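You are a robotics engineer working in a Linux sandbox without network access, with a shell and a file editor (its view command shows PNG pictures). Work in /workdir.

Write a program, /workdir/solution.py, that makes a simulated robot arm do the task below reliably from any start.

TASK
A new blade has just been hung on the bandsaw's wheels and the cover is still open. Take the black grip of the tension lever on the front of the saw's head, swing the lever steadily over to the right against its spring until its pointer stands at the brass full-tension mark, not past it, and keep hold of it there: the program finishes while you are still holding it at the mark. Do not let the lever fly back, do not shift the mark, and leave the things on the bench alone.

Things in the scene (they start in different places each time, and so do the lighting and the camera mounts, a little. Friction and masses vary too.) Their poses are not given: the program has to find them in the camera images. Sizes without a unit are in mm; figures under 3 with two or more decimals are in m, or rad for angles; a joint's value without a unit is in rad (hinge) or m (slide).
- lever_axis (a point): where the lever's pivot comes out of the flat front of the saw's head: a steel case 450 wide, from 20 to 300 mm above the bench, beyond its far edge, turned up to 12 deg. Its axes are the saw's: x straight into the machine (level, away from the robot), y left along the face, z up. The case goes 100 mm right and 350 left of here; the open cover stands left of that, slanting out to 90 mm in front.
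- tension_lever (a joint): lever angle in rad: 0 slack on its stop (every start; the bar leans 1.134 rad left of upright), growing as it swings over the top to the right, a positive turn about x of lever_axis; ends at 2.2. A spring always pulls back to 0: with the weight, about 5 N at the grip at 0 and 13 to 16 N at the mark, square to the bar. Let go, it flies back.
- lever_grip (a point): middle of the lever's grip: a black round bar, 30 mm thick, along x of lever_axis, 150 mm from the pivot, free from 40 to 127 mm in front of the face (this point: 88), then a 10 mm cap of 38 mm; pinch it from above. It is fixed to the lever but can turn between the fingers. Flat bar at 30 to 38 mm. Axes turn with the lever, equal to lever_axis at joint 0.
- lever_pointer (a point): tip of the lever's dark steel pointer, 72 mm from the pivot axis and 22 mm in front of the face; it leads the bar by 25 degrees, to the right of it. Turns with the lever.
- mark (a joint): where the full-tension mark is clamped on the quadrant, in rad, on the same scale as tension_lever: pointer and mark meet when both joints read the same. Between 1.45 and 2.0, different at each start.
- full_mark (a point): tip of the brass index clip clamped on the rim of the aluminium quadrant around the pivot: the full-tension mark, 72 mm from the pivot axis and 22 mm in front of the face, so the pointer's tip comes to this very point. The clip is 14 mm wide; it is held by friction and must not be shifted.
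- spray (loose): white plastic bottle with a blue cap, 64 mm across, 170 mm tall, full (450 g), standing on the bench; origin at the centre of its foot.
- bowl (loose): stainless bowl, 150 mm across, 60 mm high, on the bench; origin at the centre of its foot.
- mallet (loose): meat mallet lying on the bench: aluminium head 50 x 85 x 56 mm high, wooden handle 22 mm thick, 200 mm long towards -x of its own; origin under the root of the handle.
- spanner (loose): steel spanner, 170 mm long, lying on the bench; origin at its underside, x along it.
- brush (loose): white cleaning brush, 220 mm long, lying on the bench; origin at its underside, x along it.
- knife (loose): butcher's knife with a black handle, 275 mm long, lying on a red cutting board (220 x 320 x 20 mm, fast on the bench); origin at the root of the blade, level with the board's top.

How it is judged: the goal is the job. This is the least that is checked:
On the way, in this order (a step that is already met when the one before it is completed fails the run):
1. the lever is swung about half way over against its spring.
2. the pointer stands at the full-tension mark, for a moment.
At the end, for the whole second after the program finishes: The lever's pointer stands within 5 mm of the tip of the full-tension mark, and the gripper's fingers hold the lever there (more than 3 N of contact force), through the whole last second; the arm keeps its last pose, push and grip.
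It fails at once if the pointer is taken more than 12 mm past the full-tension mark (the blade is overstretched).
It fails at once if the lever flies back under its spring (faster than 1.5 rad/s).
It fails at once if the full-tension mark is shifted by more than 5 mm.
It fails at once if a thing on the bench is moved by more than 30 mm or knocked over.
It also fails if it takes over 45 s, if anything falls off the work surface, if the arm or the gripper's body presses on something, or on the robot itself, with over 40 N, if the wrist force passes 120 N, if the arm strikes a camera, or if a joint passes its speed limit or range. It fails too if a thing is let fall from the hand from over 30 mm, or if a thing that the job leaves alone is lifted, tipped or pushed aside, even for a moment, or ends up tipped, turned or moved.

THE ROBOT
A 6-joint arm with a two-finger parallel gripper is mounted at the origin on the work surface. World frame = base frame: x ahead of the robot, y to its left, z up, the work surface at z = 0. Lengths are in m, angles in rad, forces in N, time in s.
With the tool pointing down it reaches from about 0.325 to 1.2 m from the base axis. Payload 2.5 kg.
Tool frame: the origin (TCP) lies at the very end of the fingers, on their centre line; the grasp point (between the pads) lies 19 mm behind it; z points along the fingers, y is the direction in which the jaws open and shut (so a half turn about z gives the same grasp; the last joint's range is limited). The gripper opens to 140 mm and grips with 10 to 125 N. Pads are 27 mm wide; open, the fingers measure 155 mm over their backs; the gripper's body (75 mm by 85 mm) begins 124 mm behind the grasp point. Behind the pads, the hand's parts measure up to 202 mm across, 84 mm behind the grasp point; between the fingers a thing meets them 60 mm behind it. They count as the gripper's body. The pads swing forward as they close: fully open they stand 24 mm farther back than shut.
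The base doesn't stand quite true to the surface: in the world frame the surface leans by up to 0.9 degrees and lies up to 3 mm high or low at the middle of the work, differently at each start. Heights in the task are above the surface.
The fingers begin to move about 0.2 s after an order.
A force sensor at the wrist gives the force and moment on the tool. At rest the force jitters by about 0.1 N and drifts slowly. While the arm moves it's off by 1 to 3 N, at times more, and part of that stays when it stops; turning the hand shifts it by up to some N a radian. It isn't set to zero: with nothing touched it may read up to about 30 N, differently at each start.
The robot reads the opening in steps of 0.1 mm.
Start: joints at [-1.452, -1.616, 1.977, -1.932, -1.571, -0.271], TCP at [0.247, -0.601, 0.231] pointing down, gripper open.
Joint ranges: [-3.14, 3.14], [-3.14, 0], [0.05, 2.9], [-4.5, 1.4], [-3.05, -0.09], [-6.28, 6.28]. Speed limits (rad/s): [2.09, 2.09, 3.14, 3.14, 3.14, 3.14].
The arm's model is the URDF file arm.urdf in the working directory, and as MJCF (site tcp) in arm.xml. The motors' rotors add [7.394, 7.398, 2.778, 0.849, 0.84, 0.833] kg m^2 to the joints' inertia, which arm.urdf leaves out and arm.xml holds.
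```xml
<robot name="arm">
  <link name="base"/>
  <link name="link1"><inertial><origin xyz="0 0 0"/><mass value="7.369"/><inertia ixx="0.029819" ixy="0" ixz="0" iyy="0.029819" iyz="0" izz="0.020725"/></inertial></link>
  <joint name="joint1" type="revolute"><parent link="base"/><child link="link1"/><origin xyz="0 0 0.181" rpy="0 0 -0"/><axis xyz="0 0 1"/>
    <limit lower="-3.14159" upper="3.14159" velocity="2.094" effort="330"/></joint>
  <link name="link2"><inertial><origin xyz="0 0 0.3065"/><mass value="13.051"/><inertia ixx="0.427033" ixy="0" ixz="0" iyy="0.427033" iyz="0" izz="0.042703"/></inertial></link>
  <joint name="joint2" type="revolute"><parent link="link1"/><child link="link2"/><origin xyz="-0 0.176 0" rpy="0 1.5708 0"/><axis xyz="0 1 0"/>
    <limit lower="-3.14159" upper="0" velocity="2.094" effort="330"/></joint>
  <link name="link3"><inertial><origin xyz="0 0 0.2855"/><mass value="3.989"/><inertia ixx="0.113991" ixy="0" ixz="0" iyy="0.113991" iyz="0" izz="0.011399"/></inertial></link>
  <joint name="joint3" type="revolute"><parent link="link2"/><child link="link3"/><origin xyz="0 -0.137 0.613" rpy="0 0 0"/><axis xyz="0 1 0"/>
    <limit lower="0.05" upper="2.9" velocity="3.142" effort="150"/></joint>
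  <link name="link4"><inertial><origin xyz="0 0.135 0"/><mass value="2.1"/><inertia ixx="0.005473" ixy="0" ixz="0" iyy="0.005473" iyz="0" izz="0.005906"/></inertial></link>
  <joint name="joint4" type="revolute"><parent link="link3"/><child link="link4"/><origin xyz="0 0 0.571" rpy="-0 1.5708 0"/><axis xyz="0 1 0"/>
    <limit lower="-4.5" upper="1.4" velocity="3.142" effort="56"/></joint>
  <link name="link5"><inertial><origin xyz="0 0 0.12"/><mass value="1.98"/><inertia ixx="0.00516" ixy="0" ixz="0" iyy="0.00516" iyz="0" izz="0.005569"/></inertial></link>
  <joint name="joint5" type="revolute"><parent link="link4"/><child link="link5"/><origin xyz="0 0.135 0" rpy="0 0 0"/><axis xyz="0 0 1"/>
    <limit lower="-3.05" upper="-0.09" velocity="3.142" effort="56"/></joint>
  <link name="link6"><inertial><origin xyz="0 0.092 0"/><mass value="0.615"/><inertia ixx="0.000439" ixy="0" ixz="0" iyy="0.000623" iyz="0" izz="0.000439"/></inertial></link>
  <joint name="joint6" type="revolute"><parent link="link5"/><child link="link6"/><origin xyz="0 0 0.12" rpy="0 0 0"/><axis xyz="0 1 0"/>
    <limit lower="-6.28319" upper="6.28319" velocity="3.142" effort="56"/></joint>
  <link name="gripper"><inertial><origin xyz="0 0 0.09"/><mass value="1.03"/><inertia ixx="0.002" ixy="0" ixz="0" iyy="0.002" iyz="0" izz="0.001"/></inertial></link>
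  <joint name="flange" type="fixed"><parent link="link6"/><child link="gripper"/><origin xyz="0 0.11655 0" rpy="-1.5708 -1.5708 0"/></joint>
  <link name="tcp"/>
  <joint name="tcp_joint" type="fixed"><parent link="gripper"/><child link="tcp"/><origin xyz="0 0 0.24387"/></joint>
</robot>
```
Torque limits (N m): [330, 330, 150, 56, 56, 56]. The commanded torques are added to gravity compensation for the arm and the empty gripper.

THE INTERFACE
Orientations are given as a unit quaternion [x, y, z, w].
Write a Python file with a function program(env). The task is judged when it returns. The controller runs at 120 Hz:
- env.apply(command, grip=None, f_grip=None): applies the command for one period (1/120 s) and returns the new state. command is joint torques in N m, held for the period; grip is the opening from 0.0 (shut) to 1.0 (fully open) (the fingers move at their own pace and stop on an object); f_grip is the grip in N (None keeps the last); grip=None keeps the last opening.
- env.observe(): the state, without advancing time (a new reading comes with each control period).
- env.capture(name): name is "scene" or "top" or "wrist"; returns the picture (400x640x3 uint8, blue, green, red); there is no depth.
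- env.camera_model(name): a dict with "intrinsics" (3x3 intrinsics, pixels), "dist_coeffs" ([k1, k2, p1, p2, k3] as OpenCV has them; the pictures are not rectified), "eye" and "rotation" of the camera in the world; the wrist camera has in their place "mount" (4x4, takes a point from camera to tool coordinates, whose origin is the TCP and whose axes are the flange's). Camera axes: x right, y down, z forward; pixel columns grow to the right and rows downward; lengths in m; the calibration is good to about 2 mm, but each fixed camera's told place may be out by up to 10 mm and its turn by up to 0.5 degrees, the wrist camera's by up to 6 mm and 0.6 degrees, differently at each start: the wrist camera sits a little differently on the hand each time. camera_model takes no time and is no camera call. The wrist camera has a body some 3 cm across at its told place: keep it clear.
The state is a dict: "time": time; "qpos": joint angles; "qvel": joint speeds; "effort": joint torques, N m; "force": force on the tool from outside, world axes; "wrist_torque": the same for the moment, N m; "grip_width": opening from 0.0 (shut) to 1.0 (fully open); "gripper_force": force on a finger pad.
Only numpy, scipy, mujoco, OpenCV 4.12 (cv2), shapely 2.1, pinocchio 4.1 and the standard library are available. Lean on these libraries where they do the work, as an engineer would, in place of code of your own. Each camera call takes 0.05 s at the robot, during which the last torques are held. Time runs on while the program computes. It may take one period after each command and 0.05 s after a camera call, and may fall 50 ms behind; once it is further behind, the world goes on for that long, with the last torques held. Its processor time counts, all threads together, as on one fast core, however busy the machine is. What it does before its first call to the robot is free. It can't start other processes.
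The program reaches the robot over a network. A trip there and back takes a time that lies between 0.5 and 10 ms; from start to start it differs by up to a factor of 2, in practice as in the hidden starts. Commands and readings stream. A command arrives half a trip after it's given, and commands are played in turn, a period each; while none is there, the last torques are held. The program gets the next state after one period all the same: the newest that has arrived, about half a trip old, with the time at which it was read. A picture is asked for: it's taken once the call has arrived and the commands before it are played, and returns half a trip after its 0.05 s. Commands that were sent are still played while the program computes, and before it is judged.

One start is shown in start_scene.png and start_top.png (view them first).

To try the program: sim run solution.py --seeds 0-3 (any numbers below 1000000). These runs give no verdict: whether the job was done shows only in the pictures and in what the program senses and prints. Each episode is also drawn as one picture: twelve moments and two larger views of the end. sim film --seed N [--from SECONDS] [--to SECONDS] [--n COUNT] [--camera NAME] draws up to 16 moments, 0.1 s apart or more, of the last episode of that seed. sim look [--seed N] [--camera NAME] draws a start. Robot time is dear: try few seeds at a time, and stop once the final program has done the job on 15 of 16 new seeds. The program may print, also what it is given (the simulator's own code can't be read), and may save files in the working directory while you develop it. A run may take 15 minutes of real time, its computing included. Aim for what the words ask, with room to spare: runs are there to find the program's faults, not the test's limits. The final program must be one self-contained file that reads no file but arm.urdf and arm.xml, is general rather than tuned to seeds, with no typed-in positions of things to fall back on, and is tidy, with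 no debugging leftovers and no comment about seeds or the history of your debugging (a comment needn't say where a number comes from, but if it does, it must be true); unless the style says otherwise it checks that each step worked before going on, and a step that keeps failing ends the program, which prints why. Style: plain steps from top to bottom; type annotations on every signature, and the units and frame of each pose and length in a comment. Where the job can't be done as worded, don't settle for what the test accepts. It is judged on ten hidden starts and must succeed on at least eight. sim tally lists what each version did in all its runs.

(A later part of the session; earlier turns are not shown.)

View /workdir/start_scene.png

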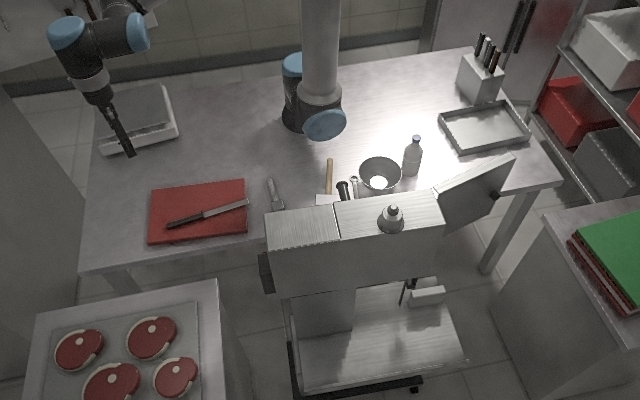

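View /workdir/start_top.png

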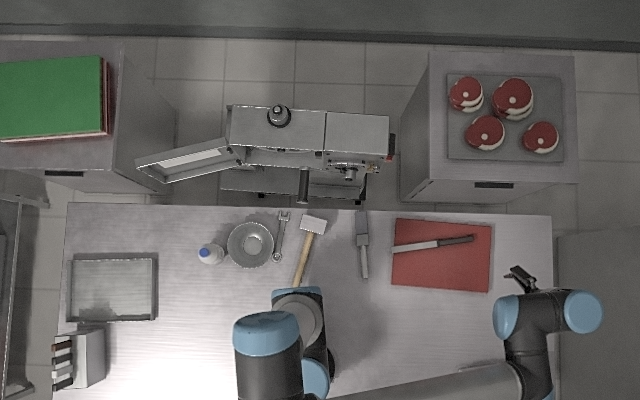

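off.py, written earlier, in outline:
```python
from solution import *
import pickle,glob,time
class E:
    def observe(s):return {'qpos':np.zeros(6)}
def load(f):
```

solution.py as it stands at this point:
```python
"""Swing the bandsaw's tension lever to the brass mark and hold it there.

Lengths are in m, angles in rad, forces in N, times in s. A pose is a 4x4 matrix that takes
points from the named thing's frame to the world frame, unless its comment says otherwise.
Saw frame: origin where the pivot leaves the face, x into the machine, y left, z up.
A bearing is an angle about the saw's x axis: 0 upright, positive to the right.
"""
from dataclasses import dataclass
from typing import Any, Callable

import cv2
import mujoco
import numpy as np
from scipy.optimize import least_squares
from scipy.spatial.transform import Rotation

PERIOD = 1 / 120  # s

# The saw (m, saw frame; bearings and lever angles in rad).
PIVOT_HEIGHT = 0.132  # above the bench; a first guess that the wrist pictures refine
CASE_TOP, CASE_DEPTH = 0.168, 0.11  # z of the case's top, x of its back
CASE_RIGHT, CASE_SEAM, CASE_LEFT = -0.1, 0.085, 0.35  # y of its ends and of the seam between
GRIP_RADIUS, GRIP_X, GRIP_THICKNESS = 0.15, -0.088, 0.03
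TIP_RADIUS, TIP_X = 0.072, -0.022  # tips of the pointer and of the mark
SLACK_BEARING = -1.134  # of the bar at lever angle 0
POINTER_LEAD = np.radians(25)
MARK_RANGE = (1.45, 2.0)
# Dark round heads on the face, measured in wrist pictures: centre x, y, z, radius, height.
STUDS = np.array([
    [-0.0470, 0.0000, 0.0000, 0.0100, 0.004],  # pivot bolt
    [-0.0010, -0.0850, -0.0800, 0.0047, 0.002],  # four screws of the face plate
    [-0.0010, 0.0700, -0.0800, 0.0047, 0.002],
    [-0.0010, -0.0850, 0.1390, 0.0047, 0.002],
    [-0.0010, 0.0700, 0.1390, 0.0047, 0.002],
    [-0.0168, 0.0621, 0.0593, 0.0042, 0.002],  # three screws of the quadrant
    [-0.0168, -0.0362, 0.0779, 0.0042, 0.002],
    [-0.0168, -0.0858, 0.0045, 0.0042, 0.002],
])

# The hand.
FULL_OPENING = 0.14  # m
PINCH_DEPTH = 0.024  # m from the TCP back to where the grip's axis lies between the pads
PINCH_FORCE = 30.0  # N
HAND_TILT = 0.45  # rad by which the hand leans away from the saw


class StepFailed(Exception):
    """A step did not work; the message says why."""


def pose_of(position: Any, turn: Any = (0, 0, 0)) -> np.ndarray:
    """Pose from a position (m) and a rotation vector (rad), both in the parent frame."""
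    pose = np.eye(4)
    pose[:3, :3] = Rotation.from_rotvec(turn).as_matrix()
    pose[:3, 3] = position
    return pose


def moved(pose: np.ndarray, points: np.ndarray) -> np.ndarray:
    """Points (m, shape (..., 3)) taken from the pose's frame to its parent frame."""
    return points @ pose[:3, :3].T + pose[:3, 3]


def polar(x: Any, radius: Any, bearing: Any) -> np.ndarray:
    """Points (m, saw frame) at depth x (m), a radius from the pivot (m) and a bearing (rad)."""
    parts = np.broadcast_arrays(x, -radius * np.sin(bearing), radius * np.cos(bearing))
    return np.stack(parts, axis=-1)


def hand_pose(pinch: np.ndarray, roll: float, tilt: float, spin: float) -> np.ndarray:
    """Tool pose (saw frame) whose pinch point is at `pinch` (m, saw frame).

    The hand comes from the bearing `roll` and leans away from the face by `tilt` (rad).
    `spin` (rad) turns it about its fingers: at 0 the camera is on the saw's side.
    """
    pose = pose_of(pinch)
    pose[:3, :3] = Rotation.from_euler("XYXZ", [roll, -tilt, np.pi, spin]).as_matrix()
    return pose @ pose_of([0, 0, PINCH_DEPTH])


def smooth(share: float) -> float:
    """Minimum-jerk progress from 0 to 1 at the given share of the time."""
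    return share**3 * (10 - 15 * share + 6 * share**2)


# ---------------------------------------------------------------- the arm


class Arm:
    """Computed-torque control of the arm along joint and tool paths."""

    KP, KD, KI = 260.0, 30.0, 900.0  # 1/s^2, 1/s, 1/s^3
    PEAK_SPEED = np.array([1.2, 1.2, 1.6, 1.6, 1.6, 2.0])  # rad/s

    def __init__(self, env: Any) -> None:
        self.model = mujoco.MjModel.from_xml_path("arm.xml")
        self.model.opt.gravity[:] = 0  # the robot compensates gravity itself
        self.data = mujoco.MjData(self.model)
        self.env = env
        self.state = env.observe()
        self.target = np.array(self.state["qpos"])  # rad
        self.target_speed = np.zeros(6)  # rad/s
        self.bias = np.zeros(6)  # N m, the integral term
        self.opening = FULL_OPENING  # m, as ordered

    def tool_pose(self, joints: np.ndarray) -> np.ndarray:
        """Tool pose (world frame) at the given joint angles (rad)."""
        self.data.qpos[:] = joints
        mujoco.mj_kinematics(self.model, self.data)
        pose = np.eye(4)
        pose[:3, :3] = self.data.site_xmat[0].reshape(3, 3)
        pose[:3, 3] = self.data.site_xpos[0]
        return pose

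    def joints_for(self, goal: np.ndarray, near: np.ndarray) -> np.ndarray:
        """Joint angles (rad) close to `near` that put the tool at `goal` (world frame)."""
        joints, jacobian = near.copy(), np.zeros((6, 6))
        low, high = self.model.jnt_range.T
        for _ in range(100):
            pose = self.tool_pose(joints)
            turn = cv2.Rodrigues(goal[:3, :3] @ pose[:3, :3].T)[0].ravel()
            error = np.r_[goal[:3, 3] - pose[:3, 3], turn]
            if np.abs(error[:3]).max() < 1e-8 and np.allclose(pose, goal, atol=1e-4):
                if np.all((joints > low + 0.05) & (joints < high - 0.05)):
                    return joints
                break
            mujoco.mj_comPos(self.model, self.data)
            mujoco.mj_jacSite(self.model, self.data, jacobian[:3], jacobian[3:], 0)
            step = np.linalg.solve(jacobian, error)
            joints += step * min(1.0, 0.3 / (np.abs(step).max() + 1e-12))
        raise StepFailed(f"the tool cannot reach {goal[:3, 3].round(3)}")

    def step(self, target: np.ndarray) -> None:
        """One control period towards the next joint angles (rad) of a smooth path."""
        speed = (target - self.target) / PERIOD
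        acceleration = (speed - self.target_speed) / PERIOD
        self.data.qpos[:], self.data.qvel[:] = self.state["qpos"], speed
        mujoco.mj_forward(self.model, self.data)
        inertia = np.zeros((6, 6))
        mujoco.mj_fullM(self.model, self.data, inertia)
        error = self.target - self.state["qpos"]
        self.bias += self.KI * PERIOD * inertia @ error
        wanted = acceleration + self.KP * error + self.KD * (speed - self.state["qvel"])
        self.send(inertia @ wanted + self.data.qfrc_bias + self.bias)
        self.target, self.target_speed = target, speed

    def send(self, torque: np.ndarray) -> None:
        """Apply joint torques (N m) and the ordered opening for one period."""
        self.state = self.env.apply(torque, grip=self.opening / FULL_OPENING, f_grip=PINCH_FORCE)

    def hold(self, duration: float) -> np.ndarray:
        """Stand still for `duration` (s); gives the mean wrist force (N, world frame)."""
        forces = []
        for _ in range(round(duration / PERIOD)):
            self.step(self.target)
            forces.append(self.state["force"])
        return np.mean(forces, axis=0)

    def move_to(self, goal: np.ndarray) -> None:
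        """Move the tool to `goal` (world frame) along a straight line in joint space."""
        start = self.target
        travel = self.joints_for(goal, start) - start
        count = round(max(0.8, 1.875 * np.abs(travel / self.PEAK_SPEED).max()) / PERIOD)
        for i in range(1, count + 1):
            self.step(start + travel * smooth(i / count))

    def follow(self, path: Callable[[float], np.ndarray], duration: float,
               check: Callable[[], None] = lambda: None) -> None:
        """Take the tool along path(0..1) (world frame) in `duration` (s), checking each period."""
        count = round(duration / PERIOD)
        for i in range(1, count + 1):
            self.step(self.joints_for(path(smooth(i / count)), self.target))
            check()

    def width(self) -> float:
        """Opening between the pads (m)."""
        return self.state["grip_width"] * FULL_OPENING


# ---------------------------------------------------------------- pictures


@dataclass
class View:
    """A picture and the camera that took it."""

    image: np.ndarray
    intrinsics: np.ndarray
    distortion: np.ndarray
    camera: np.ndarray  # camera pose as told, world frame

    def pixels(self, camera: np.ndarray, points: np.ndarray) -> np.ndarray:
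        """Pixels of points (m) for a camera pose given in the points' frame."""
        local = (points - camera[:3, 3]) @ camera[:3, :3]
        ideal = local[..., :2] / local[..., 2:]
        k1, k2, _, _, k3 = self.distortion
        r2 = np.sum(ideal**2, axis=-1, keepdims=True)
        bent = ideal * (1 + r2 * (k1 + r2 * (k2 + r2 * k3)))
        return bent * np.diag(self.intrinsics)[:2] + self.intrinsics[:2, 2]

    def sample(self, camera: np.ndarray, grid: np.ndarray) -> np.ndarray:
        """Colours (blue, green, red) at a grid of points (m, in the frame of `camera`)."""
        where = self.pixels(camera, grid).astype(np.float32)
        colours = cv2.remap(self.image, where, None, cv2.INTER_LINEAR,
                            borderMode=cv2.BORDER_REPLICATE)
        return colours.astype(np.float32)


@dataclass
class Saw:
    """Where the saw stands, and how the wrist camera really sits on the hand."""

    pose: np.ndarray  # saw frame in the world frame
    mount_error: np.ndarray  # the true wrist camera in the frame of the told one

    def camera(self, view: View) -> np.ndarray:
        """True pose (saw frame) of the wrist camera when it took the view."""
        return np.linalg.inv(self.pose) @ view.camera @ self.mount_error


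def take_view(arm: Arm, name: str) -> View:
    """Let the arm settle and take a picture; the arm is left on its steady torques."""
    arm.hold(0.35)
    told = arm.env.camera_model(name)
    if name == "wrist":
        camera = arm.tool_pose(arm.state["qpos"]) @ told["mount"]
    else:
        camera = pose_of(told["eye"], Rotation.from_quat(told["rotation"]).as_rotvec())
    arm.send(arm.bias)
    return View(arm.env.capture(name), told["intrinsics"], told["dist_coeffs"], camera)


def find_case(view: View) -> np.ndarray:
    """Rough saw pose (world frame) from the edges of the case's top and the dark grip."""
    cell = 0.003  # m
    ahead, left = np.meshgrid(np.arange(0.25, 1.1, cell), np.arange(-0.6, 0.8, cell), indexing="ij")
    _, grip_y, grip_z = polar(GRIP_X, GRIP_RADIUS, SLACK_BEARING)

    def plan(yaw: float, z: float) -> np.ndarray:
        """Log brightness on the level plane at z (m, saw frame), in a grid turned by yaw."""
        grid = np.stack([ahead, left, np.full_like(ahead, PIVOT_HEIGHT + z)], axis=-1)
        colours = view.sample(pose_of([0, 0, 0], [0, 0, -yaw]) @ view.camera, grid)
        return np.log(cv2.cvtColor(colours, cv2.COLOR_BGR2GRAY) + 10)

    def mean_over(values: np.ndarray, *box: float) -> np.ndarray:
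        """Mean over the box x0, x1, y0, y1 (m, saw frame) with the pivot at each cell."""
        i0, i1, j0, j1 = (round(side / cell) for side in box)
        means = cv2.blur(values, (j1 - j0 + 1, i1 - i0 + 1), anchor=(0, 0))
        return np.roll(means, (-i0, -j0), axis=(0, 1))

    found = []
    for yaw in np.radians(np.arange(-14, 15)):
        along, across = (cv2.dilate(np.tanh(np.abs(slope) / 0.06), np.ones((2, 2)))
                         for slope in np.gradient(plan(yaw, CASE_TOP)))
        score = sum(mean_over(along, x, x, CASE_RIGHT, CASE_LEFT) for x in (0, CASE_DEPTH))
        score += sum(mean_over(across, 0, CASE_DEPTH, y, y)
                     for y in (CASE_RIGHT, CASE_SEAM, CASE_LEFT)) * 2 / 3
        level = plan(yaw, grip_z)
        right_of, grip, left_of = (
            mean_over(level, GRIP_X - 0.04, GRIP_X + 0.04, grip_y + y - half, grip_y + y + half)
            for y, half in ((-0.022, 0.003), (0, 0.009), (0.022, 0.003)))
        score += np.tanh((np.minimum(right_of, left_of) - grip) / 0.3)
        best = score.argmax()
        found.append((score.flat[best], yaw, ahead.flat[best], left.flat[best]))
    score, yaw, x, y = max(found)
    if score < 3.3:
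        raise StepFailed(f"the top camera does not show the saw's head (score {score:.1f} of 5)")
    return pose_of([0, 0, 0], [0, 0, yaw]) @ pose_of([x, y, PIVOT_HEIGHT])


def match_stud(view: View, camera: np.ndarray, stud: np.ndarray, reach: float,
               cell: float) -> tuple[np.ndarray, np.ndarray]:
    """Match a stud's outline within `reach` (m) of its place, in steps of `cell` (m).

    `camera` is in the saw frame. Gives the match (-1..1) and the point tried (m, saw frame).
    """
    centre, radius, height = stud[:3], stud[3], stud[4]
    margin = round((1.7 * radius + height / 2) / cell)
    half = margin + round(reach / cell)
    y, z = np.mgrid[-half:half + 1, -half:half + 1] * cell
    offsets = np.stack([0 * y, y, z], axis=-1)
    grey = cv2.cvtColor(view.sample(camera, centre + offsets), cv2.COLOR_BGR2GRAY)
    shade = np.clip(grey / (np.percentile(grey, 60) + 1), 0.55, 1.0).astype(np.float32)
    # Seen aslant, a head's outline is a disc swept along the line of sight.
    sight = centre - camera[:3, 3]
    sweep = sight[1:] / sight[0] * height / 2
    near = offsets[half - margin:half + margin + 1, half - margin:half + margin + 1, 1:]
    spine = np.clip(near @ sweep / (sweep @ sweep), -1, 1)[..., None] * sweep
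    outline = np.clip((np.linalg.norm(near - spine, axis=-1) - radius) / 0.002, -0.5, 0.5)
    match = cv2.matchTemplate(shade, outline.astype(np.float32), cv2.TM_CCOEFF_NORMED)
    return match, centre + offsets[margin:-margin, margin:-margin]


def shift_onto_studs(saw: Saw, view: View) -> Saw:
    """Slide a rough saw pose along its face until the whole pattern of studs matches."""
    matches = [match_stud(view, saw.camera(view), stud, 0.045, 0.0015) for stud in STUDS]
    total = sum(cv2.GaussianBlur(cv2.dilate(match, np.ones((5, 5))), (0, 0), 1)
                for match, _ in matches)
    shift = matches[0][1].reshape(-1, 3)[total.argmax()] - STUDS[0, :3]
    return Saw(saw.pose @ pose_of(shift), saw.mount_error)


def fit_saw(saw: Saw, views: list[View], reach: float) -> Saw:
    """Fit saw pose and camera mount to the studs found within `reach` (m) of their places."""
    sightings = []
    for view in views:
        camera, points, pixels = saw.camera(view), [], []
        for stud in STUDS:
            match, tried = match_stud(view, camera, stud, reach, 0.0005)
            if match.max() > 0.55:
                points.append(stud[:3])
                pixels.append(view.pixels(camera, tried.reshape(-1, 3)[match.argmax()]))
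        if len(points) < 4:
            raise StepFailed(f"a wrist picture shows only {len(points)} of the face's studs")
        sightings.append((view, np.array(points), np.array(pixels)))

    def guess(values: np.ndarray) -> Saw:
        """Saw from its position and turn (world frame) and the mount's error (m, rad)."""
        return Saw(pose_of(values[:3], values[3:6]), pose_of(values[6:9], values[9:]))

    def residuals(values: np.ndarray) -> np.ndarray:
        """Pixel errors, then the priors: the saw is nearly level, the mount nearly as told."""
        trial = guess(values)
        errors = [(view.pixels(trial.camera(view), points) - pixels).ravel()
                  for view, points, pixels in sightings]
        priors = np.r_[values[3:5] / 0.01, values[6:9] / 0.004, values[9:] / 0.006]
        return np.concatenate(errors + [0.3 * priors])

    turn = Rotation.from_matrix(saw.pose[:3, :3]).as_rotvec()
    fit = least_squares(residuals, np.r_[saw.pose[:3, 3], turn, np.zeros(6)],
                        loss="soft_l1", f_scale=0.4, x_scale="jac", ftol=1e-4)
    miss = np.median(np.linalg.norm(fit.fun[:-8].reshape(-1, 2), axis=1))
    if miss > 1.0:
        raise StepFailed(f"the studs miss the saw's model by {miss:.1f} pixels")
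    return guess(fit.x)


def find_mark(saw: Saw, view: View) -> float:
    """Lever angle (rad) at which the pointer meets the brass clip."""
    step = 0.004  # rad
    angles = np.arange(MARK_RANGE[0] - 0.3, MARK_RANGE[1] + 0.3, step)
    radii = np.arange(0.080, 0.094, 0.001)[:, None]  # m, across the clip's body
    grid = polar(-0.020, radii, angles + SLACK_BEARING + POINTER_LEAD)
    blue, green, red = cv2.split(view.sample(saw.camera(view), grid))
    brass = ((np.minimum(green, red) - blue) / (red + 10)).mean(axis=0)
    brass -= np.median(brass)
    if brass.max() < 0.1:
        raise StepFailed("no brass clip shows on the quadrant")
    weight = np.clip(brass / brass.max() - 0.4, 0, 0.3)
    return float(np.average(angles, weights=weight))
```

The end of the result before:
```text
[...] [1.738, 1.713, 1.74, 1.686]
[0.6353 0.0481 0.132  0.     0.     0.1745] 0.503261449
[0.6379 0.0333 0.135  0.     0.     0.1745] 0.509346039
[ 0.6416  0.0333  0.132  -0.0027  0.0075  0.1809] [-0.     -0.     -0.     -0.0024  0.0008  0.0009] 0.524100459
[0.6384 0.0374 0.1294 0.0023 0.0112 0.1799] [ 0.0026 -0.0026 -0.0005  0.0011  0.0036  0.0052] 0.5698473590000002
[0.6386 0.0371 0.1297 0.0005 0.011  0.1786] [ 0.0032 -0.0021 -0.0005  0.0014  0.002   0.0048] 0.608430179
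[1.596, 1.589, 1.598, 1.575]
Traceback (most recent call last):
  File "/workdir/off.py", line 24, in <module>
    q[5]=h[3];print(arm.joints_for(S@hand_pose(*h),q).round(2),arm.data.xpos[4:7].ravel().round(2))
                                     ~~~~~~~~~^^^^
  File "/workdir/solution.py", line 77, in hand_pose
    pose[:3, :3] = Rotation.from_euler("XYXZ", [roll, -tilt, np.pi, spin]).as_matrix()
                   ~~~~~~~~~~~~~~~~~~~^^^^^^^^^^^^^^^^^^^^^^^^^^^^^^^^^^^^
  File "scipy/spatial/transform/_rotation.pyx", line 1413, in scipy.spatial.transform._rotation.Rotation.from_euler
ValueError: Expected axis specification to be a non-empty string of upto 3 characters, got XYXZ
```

```bash
cd /workdir; python3 - <<'E'
s=open('solution.py').read()
s=s.replace('''    pose = pose_of(pinch)
    pose[:3, :3] = Rotation.from_euler("XYXZ", [roll, -tilt, np.pi, spin]).as_matrix()
    return pose @ pose_of([0, 0, PINCH_DEPTH])''','''    lean = Rotation.from_euler("XYX", [roll, -tilt, np.pi]).as_rotvec()
    return pose_of(pinch, lean) @ pose_of([0, 0, PINCH_DEPTH], [0, 0, spin])''')
open('solution.py','w').write(s)
E
python3 off.py | tail -24
```

```text
[-0.25 -2.36  2.47 -2.27 -1.54  2.86] [0.14 0.01 0.55 0.17 0.14 0.55 0.27 0.11 0.62]
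[-1.53 -2.32  2.59 -1.11 -0.69  1.81] [ 0.04 -0.13  0.48  0.18 -0.12  0.48  0.18 -0.21  0.4 ]
[-0.72 -2.57  2.61 -2.25 -1.09 -0.28] [ 0.07 -0.01  0.49  0.16  0.09  0.49  0.23  0.03  0.56]
[ 0.15 -1.88  2.47 -2.58 -1.72  0.31] [0.28 0.08 0.45 0.26 0.21 0.45 0.37 0.23 0.5 ]
[-1.28 -1.94  2.48 -1.22 -0.71 -1.24] [ 0.11 -0.25  0.46  0.24 -0.21  0.46  0.26 -0.28  0.37]

[-0.75 -2.47  2.45 -1.92 -1.09  2.04] [ 0.09 -0.03  0.58  0.18  0.06  0.58  0.27 -0.01  0.62]
[-1.21 -1.8   2.34 -1.31 -0.75  1.72] [ 0.16 -0.31  0.48  0.29 -0.26  0.48  0.32 -0.34  0.4 ]
[-1.03 -2.43  2.5  -1.76 -0.81 -1.09] [ 0.09 -0.07  0.54  0.2   0.    0.54  0.26 -0.1   0.56]
[-0.12 -2.14  2.59 -2.45 -1.43 -0.29] [0.19 0.02 0.45 0.21 0.15 0.45 0.31 0.14 0.5 ]
[-1.05 -1.57  2.18 -1.19 -0.84 -1.38] [ 0.27 -0.38  0.47  0.38 -0.32  0.47  0.42 -0.37  0.37]

[-0.91 -2.44  2.46 -2.07 -1.19  2.28] [ 0.09 -0.06  0.56  0.2   0.03  0.56  0.27 -0.06  0.62]
[-1.55 -1.9   2.41 -1.34 -0.71  1.79] [ 0.05 -0.3   0.48  0.18 -0.3   0.48  0.18 -0.38  0.4 ]
[-1.25 -2.47  2.54 -1.93 -0.85 -0.86] [ 0.07 -0.07  0.53  0.19 -0.03  0.53  0.23 -0.14  0.56]
[-0.33 -2.04  2.55 -2.53 -1.52 -0.11] [ 0.22 -0.03  0.45  0.26  0.09  0.45  0.37  0.06  0.5 ]
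[-1.38 -1.64  2.26 -1.23 -0.78 -1.32] [ 0.12 -0.41  0.46  0.25 -0.38  0.46  0.26 -0.45  0.37]

[-1.17 -2.32  2.37 -1.75 -0.98  1.57] [ 0.1  -0.12  0.6   0.22 -0.07  0.6   0.27 -0.18  0.62]
[-1.31 -1.54  2.11 -1.27 -0.82  1.62] [ 0.17 -0.47  0.49  0.3  -0.44  0.49  0.32 -0.51  0.4 ]
[-1.27 -2.16  2.37 -1.67 -0.81 -1.44] [ 0.1  -0.2   0.57  0.23 -0.16  0.57  0.26 -0.27  0.56]
[-0.69 -2.26  2.6  -2.2  -1.23 -0.84] [ 0.14 -0.06  0.46  0.22  0.04  0.46  0.31 -0.03  0.5 ]
[-1.17 -1.37  1.95 -1.1  -0.95 -1.46] [ 0.27 -0.54  0.47  0.39 -0.49  0.47  0.42 -0.54  0.37]
```

```bash
cd /workdir; cat >> solution.py <<'E'


# ---------------------------------------------------------------- the lever


def pinch_grip(arm: Arm, jaw_axis: np.ndarray) -> np.ndarray:
    """Close the fingers, giving way along `jaw_axis` (world frame) until they sit centred.

    Gives the wrist force (N, world frame) that was read with nothing touched.
    """
    free = arm.hold(0.3)
    goal, push = arm.tool_pose(arm.target), 0.0
    arm.opening = 0.0
    for _ in range(round(2.2 / PERIOD)):
        push += 0.08 * ((arm.state["force"] - free) @ jaw_axis - push)
        goal[:3, 3] += jaw_axis * 0.001 * np.clip(push, -10, 10) * PERIOD
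        arm.step(arm.joints_for(goal, arm.target))
    return free
E
cat > x1.py <<'E'

def program(env):
    np.set_printoptions(precision=4,suppress=True,linewidth=170)
    vec=lambda T:np.r_[T[:3,3],Rotation.from_matrix(T[:3,:3]).as_rotvec()]
    arm=Arm(env)
    saw=Saw(find_case(take_view(arm,'top')),np.eye(4))
    arm.move_to(pose_of([0,0,.15])@arm.tool_pose(arm.target))
    def go(h,q6=None):
        if q6 is None: return arm.move_to(saw.pose@h)
        start=arm.target;travel=arm.joints_for(saw.pose@h,np.array([-.5,-2,2.3,-2,-1.4,q6]))-start
        count = round(max(0.8, 1.875 * np.abs(travel / arm.PEAK_SPEED).max()) / PERIOD)
        for i in range(1, count + 1): arm.step(start + travel * smooth(i / count))
    go(hand_pose(polar(-.13,.22,0),0,.6,np.pi),2.7)
    V=[take_view(arm,'wrist')];saw=fit_saw(shift_onto_studs(saw,V[0]),V,.007);print(vec(saw.pose))
    for b in (.6,.95,1.25):
        go(hand_pose(polar(-.12,.17,b),b,.7,np.pi));V.append(take_view(arm,'wrist'))
    arm.opening=.08
    go(hand_pose(polar(-.15,.21,.6),.6,.7,np.pi))
    go(hand_pose(polar(-.15,.17,.5),.5,.75,0),-.7);V.append(take_view(arm,'wrist'))
    saw=fit_saw(saw,V,.008);saw=fit_saw(saw,V,.004);print(vec(saw.pose),vec(saw.mount_error))
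    marks=[find_mark(saw,v) for v in V];print(marks,arm.state['time'])
    mark=marks[2]
    g=polar(GRIP_X,GRIP_RADIUS,SLACK_BEARING)
    go(hand_pose(g+[-.02,0,.1],0,HAND_TILT,0))
    arm.follow(lambda s:saw.pose@hand_pose(g+np.array([-.02,0,.1])*(1-s),0,HAND_TILT,0),1.3)
    p0=arm.tool_pose(arm.target)
    free=pinch_grip(arm,saw.pose[:3,1]);arm.hold(.2)
    shift=arm.tool_pose(arm.target)[:3,3]-p0[:3,3];print('shift',shift,arm.width(),arm.state['gripper_force'],arm.state['time'])
    if abs(arm.width()-.03)>.006:return
    S=pose_of(shift)@saw.pose;b1=mark+SLACK_BEARING
    arm.follow(lambda s:S@hand_pose(polar(GRIP_X,GRIP_RADIUS,SLACK_BEARING+s*mark),s*b1,HAND_TILT,0),5)
    take_view(arm,'wrist');r=b1
    for d in (.3,-.4):
        arm.follow(lambda s:S@hand_pose(polar(GRIP_X,GRIP_RADIUS,b1),r+s*(b1+d-r),HAND_TILT,0),2);r=b1+d;take_view(arm,'wrist')
    arm.hold(.3);env.extra.update(saw=(saw.pose,saw.mount_error),S=S,free=free,mark=mark)
E
cat solution.py x1.py rec.py > dev.py; sim run dev.py --seeds 1
cat > show.py <<'E'
from off import *
import sys
o,top,V=load(sys.argv[1]);I=[v.image for v in V];I+=[I[0]*0]*(len(I)%2)
cv2.imwrite('m.png',np.vstack([np.hstack(I[k:k+2]) for k in range(0,len(I),2)]))
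L=o['log'];x=o['extra']
if 'S' in x:
  for l in L[L[:,0]>float(sys.argv[2])][::24]:
    T=np.linalg.inv(x['S'])@arm.tool_pose(l[1:7]);p=moved(T,np.array([0,0,-PINCH_DEPTH]));b=np.arctan2(-p[1],p[2]);F=(l[19:22]-x['free'])@x['S'][:3,:3]
    print('%.1f ang %.3f r %.1f x %.1f  Fx %.1f Fr %.1f Ft %.1f w %.1f fg %.1f'%(l[0],b+1.134,1e3*np.hypot(*p[1:]),p[0]*1e3,F[0],F@polar(0,1,b),F@polar(0,1,b+np.pi/2),l[22]*140,l[23]))
E
python3 show.py data/r_326227.pkl 17
```

View /workdir/m.png

```text
seed 1: stopped at 12.57 s: the program stopped with an error, or used up its computing time (12.57 s, 0.47 s of it while the program computed)
  peaks (forces smoothed over 0.04 s; joint_speed as a share of its limit): {'wrist_N': 3.31, 'joint_speed': 0.63}
  printed:
    Traceback (most recent call last):
      File "/workdir/dev.py", line 416, in program
        try:_program(r)
            ~~~~~~~~^^^
      File "/workdir/dev.py", line 387, in program
        saw=fit_saw(saw,V,.008);saw=fit_saw(saw,V,.004);print(vec(saw.pose),vec(saw.mount_error))
      File "/workdir/dev.py", line 313, in fit_saw
        raise StepFailed(f"a wrist picture shows only {len(points)} of the face's studs")
    program.StepFailed: a wrist picture shows only 2 of the face's studs
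    [ 0.6427  0.034   0.132  -0.0027  0.0061  0.1815]
    data/r_326227.pkl
seed 1 drawn, picture: /workdir/pics/film_6_1.png
1 run
```

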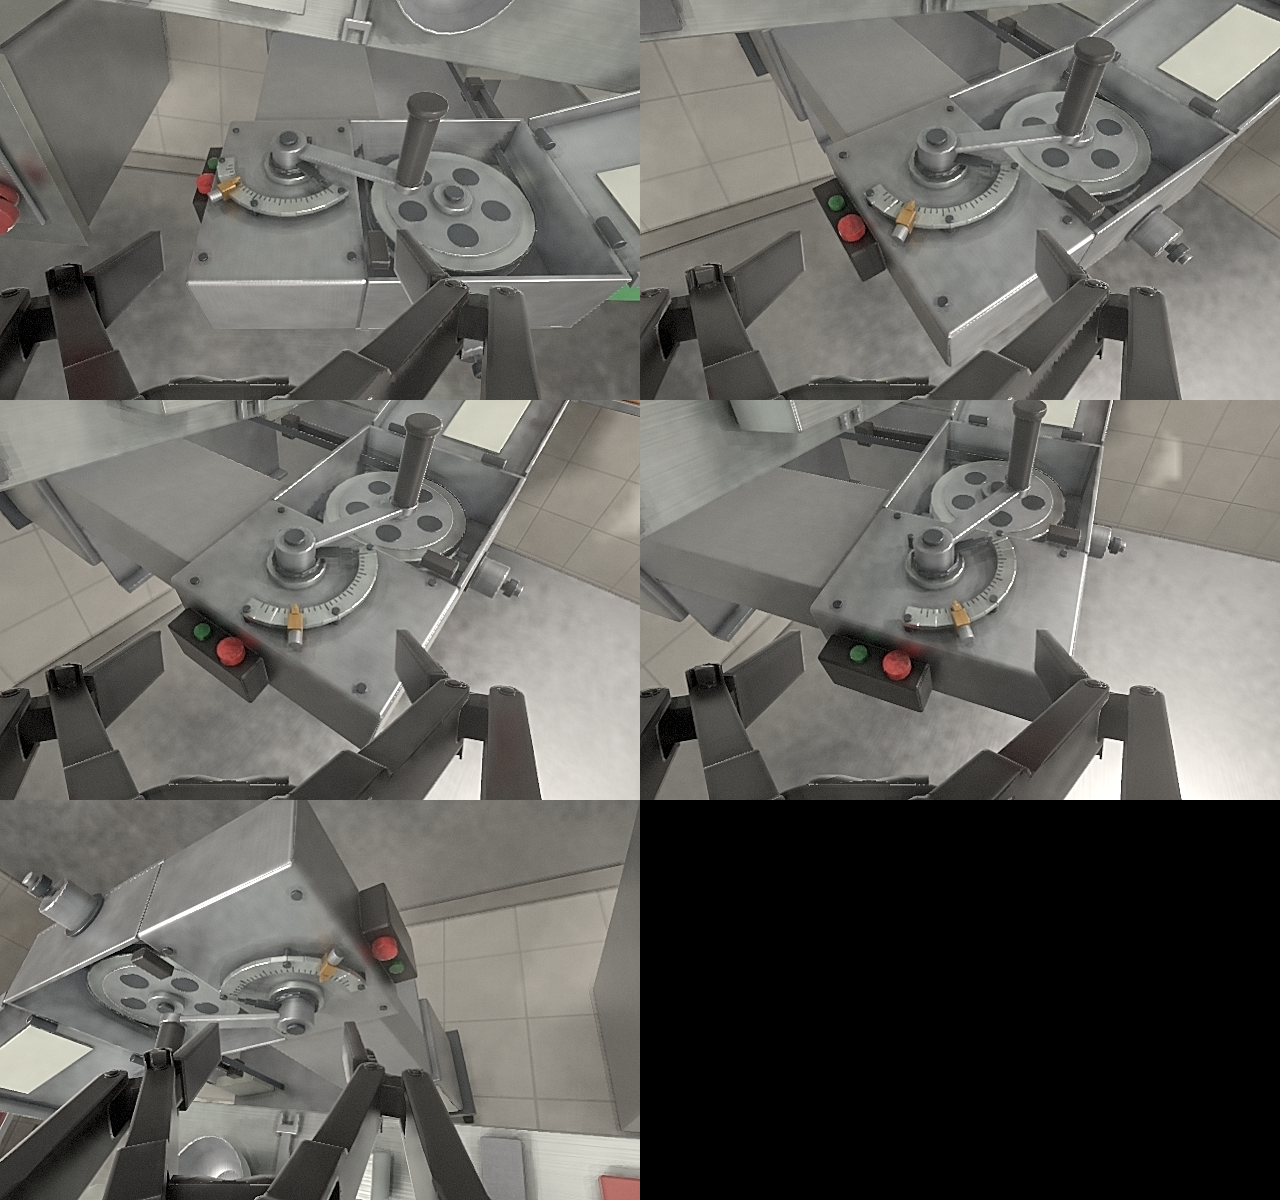

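```bash
cd /workdir; python3 - <<'E'
s=open('solution.py').read()
a=s.index('def shift_onto_studs');b=s.index('def find_mark')
s=s[:a]+'''def sight_studs(view: View, camera: np.ndarray, reach: float) -> Sighting:
    """Find the studs within `reach` (m) of where a camera pose (saw frame) puts them."""
    points, pixels = [], []
    for stud in STUDS:
        match, tried = match_stud(view, camera, stud, reach, 0.0005)
        if match.max() > 0.55:
            points.append(stud[:3])
            pixels.append(view.pixels(camera, tried.reshape(-1, 3)[match.argmax()]))
    if len(points) < 4:
        raise StepFailed(f"a wrist picture shows only {len(points)} of the face's studs")
    return Sighting(view, np.array(points), np.array(pixels))


def fit_saw(saw: Saw, sightings: list[Sighting]) -> Saw:
    """Fit the saw's pose and the camera's mount to the studs sighted, starting from `saw`."""

    def guess(values: np.ndarray) -> Saw:
        """Saw from its position and turn (world frame) and the mount's error (m, rad)."""
        return Saw(pose_of(values[:3], values[3:6]), pose_of(values[6:9], values[9:]))

    def residuals(values: np.ndarray) -> np.ndarray:
        """Pixel errors, then the priors: the saw is nearly level, the mount nearly as told."""
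        trial = guess(values)
        errors = [(seen.view.pixels(trial.camera(seen.view), seen.points) - seen.pixels).ravel()
                  for seen in sightings]
        priors = np.r_[values[3:5] / 0.01, values[6:9] / 0.004, values[9:] / 0.006]
        return np.concatenate(errors + [0.3 * priors])

    turn = Rotation.from_matrix(saw.pose[:3, :3]).as_rotvec()
    fit = least_squares(residuals, np.r_[saw.pose[:3, 3], turn, np.zeros(6)],
                        loss="soft_l1", f_scale=0.4, x_scale="jac", ftol=1e-4)
    miss = np.median(np.linalg.norm(fit.fun[:-8].reshape(-1, 2), axis=1))
    if miss > 1.2:
        raise StepFailed(f"the studs miss the saw's model by {miss:.1f} pixels")
    return guess(fit.x)


def sight_face(saw: Saw, view: View) -> Sighting:
    """Find the studs in a wrist view for which `saw` may be out by some centimetres."""
    matches = [match_stud(view, saw.camera(view), stud, 0.045, 0.0015) for stud in STUDS]
    total = sum(cv2.GaussianBlur(cv2.dilate(match, np.ones((5, 5))), (0, 0), 1)
                for match, _ in matches)
    shift = matches[0][1].reshape(-1, 3)[total.argmax()] - STUDS[0, :3]
    saw = Saw(saw.pose @ pose_of(shift), saw.mount_error)
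    saw = fit_saw(saw, [sight_studs(view, saw.camera(view), 0.007)])
    return sight_studs(view, saw.camera(view), 0.004)


'''+s[b:]
s=s.replace('''@dataclass
class Saw:''','''@dataclass
class Sighting:
    """The studs found in one wrist view."""

    view: View
    points: np.ndarray  # m, saw frame
    pixels: np.ndarray


@dataclass
class Saw:''')
open('solution.py','w').write(s)
E
cat > cal.py <<'E'
from off import *
import solution as so,sys
runs=[]
for f in sys.argv[1:]:
    f,n=f.split(':');o,top,V=load(f);s0=s=Saw(find_case(top),np.eye(4));G=[]
    for v in V[:int(n)]:
        try:G.append(sight_face(s,v));s=fit_saw(s,G)
        except StepFailed as e:print(e)
    print(f,[len(g.points) for g in G],vec(s.pose),vec(s.mount_error));runs.append((s,G))
n=len(runs);idx=lambda p:np.argmin(np.linalg.norm(STUDS[:,:3]-p,axis=1))
I=[[[idx(p) for p in g.points] for g in G] for s,G in runs]
def un(x):return [Saw(pose_of(v[:3],v[3:6]),pose_of(v[6:9],v[9:])) for v in x[:12*n].reshape(n,12)],x[12*n:].reshape(-1,3)
def res(x):
    S,L=un(x);r=[(g.view.pixels(s.camera(g.view),L[i])-g.pixels).ravel() for s,(_,G),II in zip(S,runs,I) for g,i in zip(G,II)]
    rq=np.hypot(*L[5:,1:].T);X=x[:12*n].reshape(n,12)
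    g=[L[0,1],L[0,2],*(L[1:5,0]+.001),L[3,2]-L[4,2],L[1,2]-L[2,2],L[1,1]-L[3,1],L[2,1]-L[4,1],*np.diff(rq),*np.diff(L[5:,0])]
    return np.concatenate(r+[np.array(g)*4e3,(X[:,6:]/([.004]*3+[.006]*3)).ravel()*.3])
r=least_squares(res,np.r_[np.ravel([np.r_[vec(s.pose),vec(s.mount_error)] for s,_ in runs]),STUDS[:,:3].ravel()],loss='soft_l1',f_scale=.4,x_scale='jac')
S,L=un(r.x);print(r.x[:12*n].reshape(n,12),np.c_[L,np.hypot(*L[:,1:].T),np.arctan2(-L[:,1],L[:,2])],np.median(abs(r.fun)),np.sort(abs(r.fun))[-10:],sep='\n')
rows=[]
for s,(_,G) in zip(S,runs):
    print([round(find_mark(s,g.view),3) for g in G]);row=[]
    m=np.median([find_mark(s,g.view) for g in G]);
    for g in G[:5]:
        im=[]
        for c in (m,0):
            b=c+SLACK_BEARING+POINTER_LEAD;u,w=np.mgrid[.115:.05:-.0002,-.025:.025:.0002]
            P=polar(-.022,u,b)+polar(0,w,b+np.pi/2);a=g.view.sample(s.camera(g.view),P).astype(np.uint8);a[:,125]=(0,255,0);a[215,::4]=(0,255,0);im.append(a)
        row.append(np.vstack(im))
    row+=[row[0]*0]*(5-len(row));rows.append(np.hstack(row))
cv2.imwrite('c.png',np.vstack(rows))
E
python3 cal.py data/p_301661.pkl:4 data/p_326227.pkl:4 data/r_326227.pkl:5
```

View /workdir/c.png

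```text
data/p_301661.pkl [6, 8, 8, 7] [ 0.5873 -0.0812  0.1317  0.0098 -0.0019 -0.1618] [-0.0012 -0.0038 -0.0028 -0.0013 -0.0028 -0.0059]
data/p_326227.pkl [7, 8, 8, 8] [0.6385 0.0372 0.1292 0.0023 0.0121 0.1796] [ 0.0028 -0.0022 -0.0004  0.0018  0.0029  0.0056]
data/r_326227.pkl [7, 8, 8, 7, 7] [0.6381 0.0374 0.1279 0.0007 0.0135 0.1803] [ 0.0039 -0.0028 -0.0005  0.0033  0.001   0.0048]
[[ 0.5874 -0.0813  0.1316  0.0102 -0.0021 -0.1614 -0.0013 -0.0039 -0.0028 -0.0021 -0.003  -0.0056]
 [ 0.6385  0.0372  0.1305  0.0029  0.0135  0.1817  0.0025 -0.0003 -0.0009  0.0031  0.0035  0.0052]
 [ 0.638   0.0372  0.1275  0.0005  0.0149  0.1801  0.0037 -0.0026 -0.0001  0.0039  0.0014  0.0048]]
[[-0.0453 -0.     -0.0001  0.0001  2.4811]
 [-0.001  -0.0845 -0.0793  0.1159  2.3245]
 [-0.001   0.0699 -0.0793  0.1057 -2.4189]
 [-0.001  -0.0845  0.1394  0.163   0.5451]
 [-0.001   0.0699  0.1393  0.1559 -0.4651]
 [-0.0172  0.0625  0.0601  0.0867 -0.8044]
 [-0.0172 -0.0362  0.0788  0.0867  0.431 ]
 [-0.0172 -0.0865  0.0046  0.0866  1.5182]]
0.11798093896442197
[0.4511 0.4843 0.5399 0.5449 0.6866 0.7218 0.9527 0.9552 1.6895 1.8449]
[1.734, 1.711, 1.735, 1.683]
[1.591, 1.584, 1.591, 1.57]
[1.59, 1.61, 1.614, 1.615, 1.611]
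```

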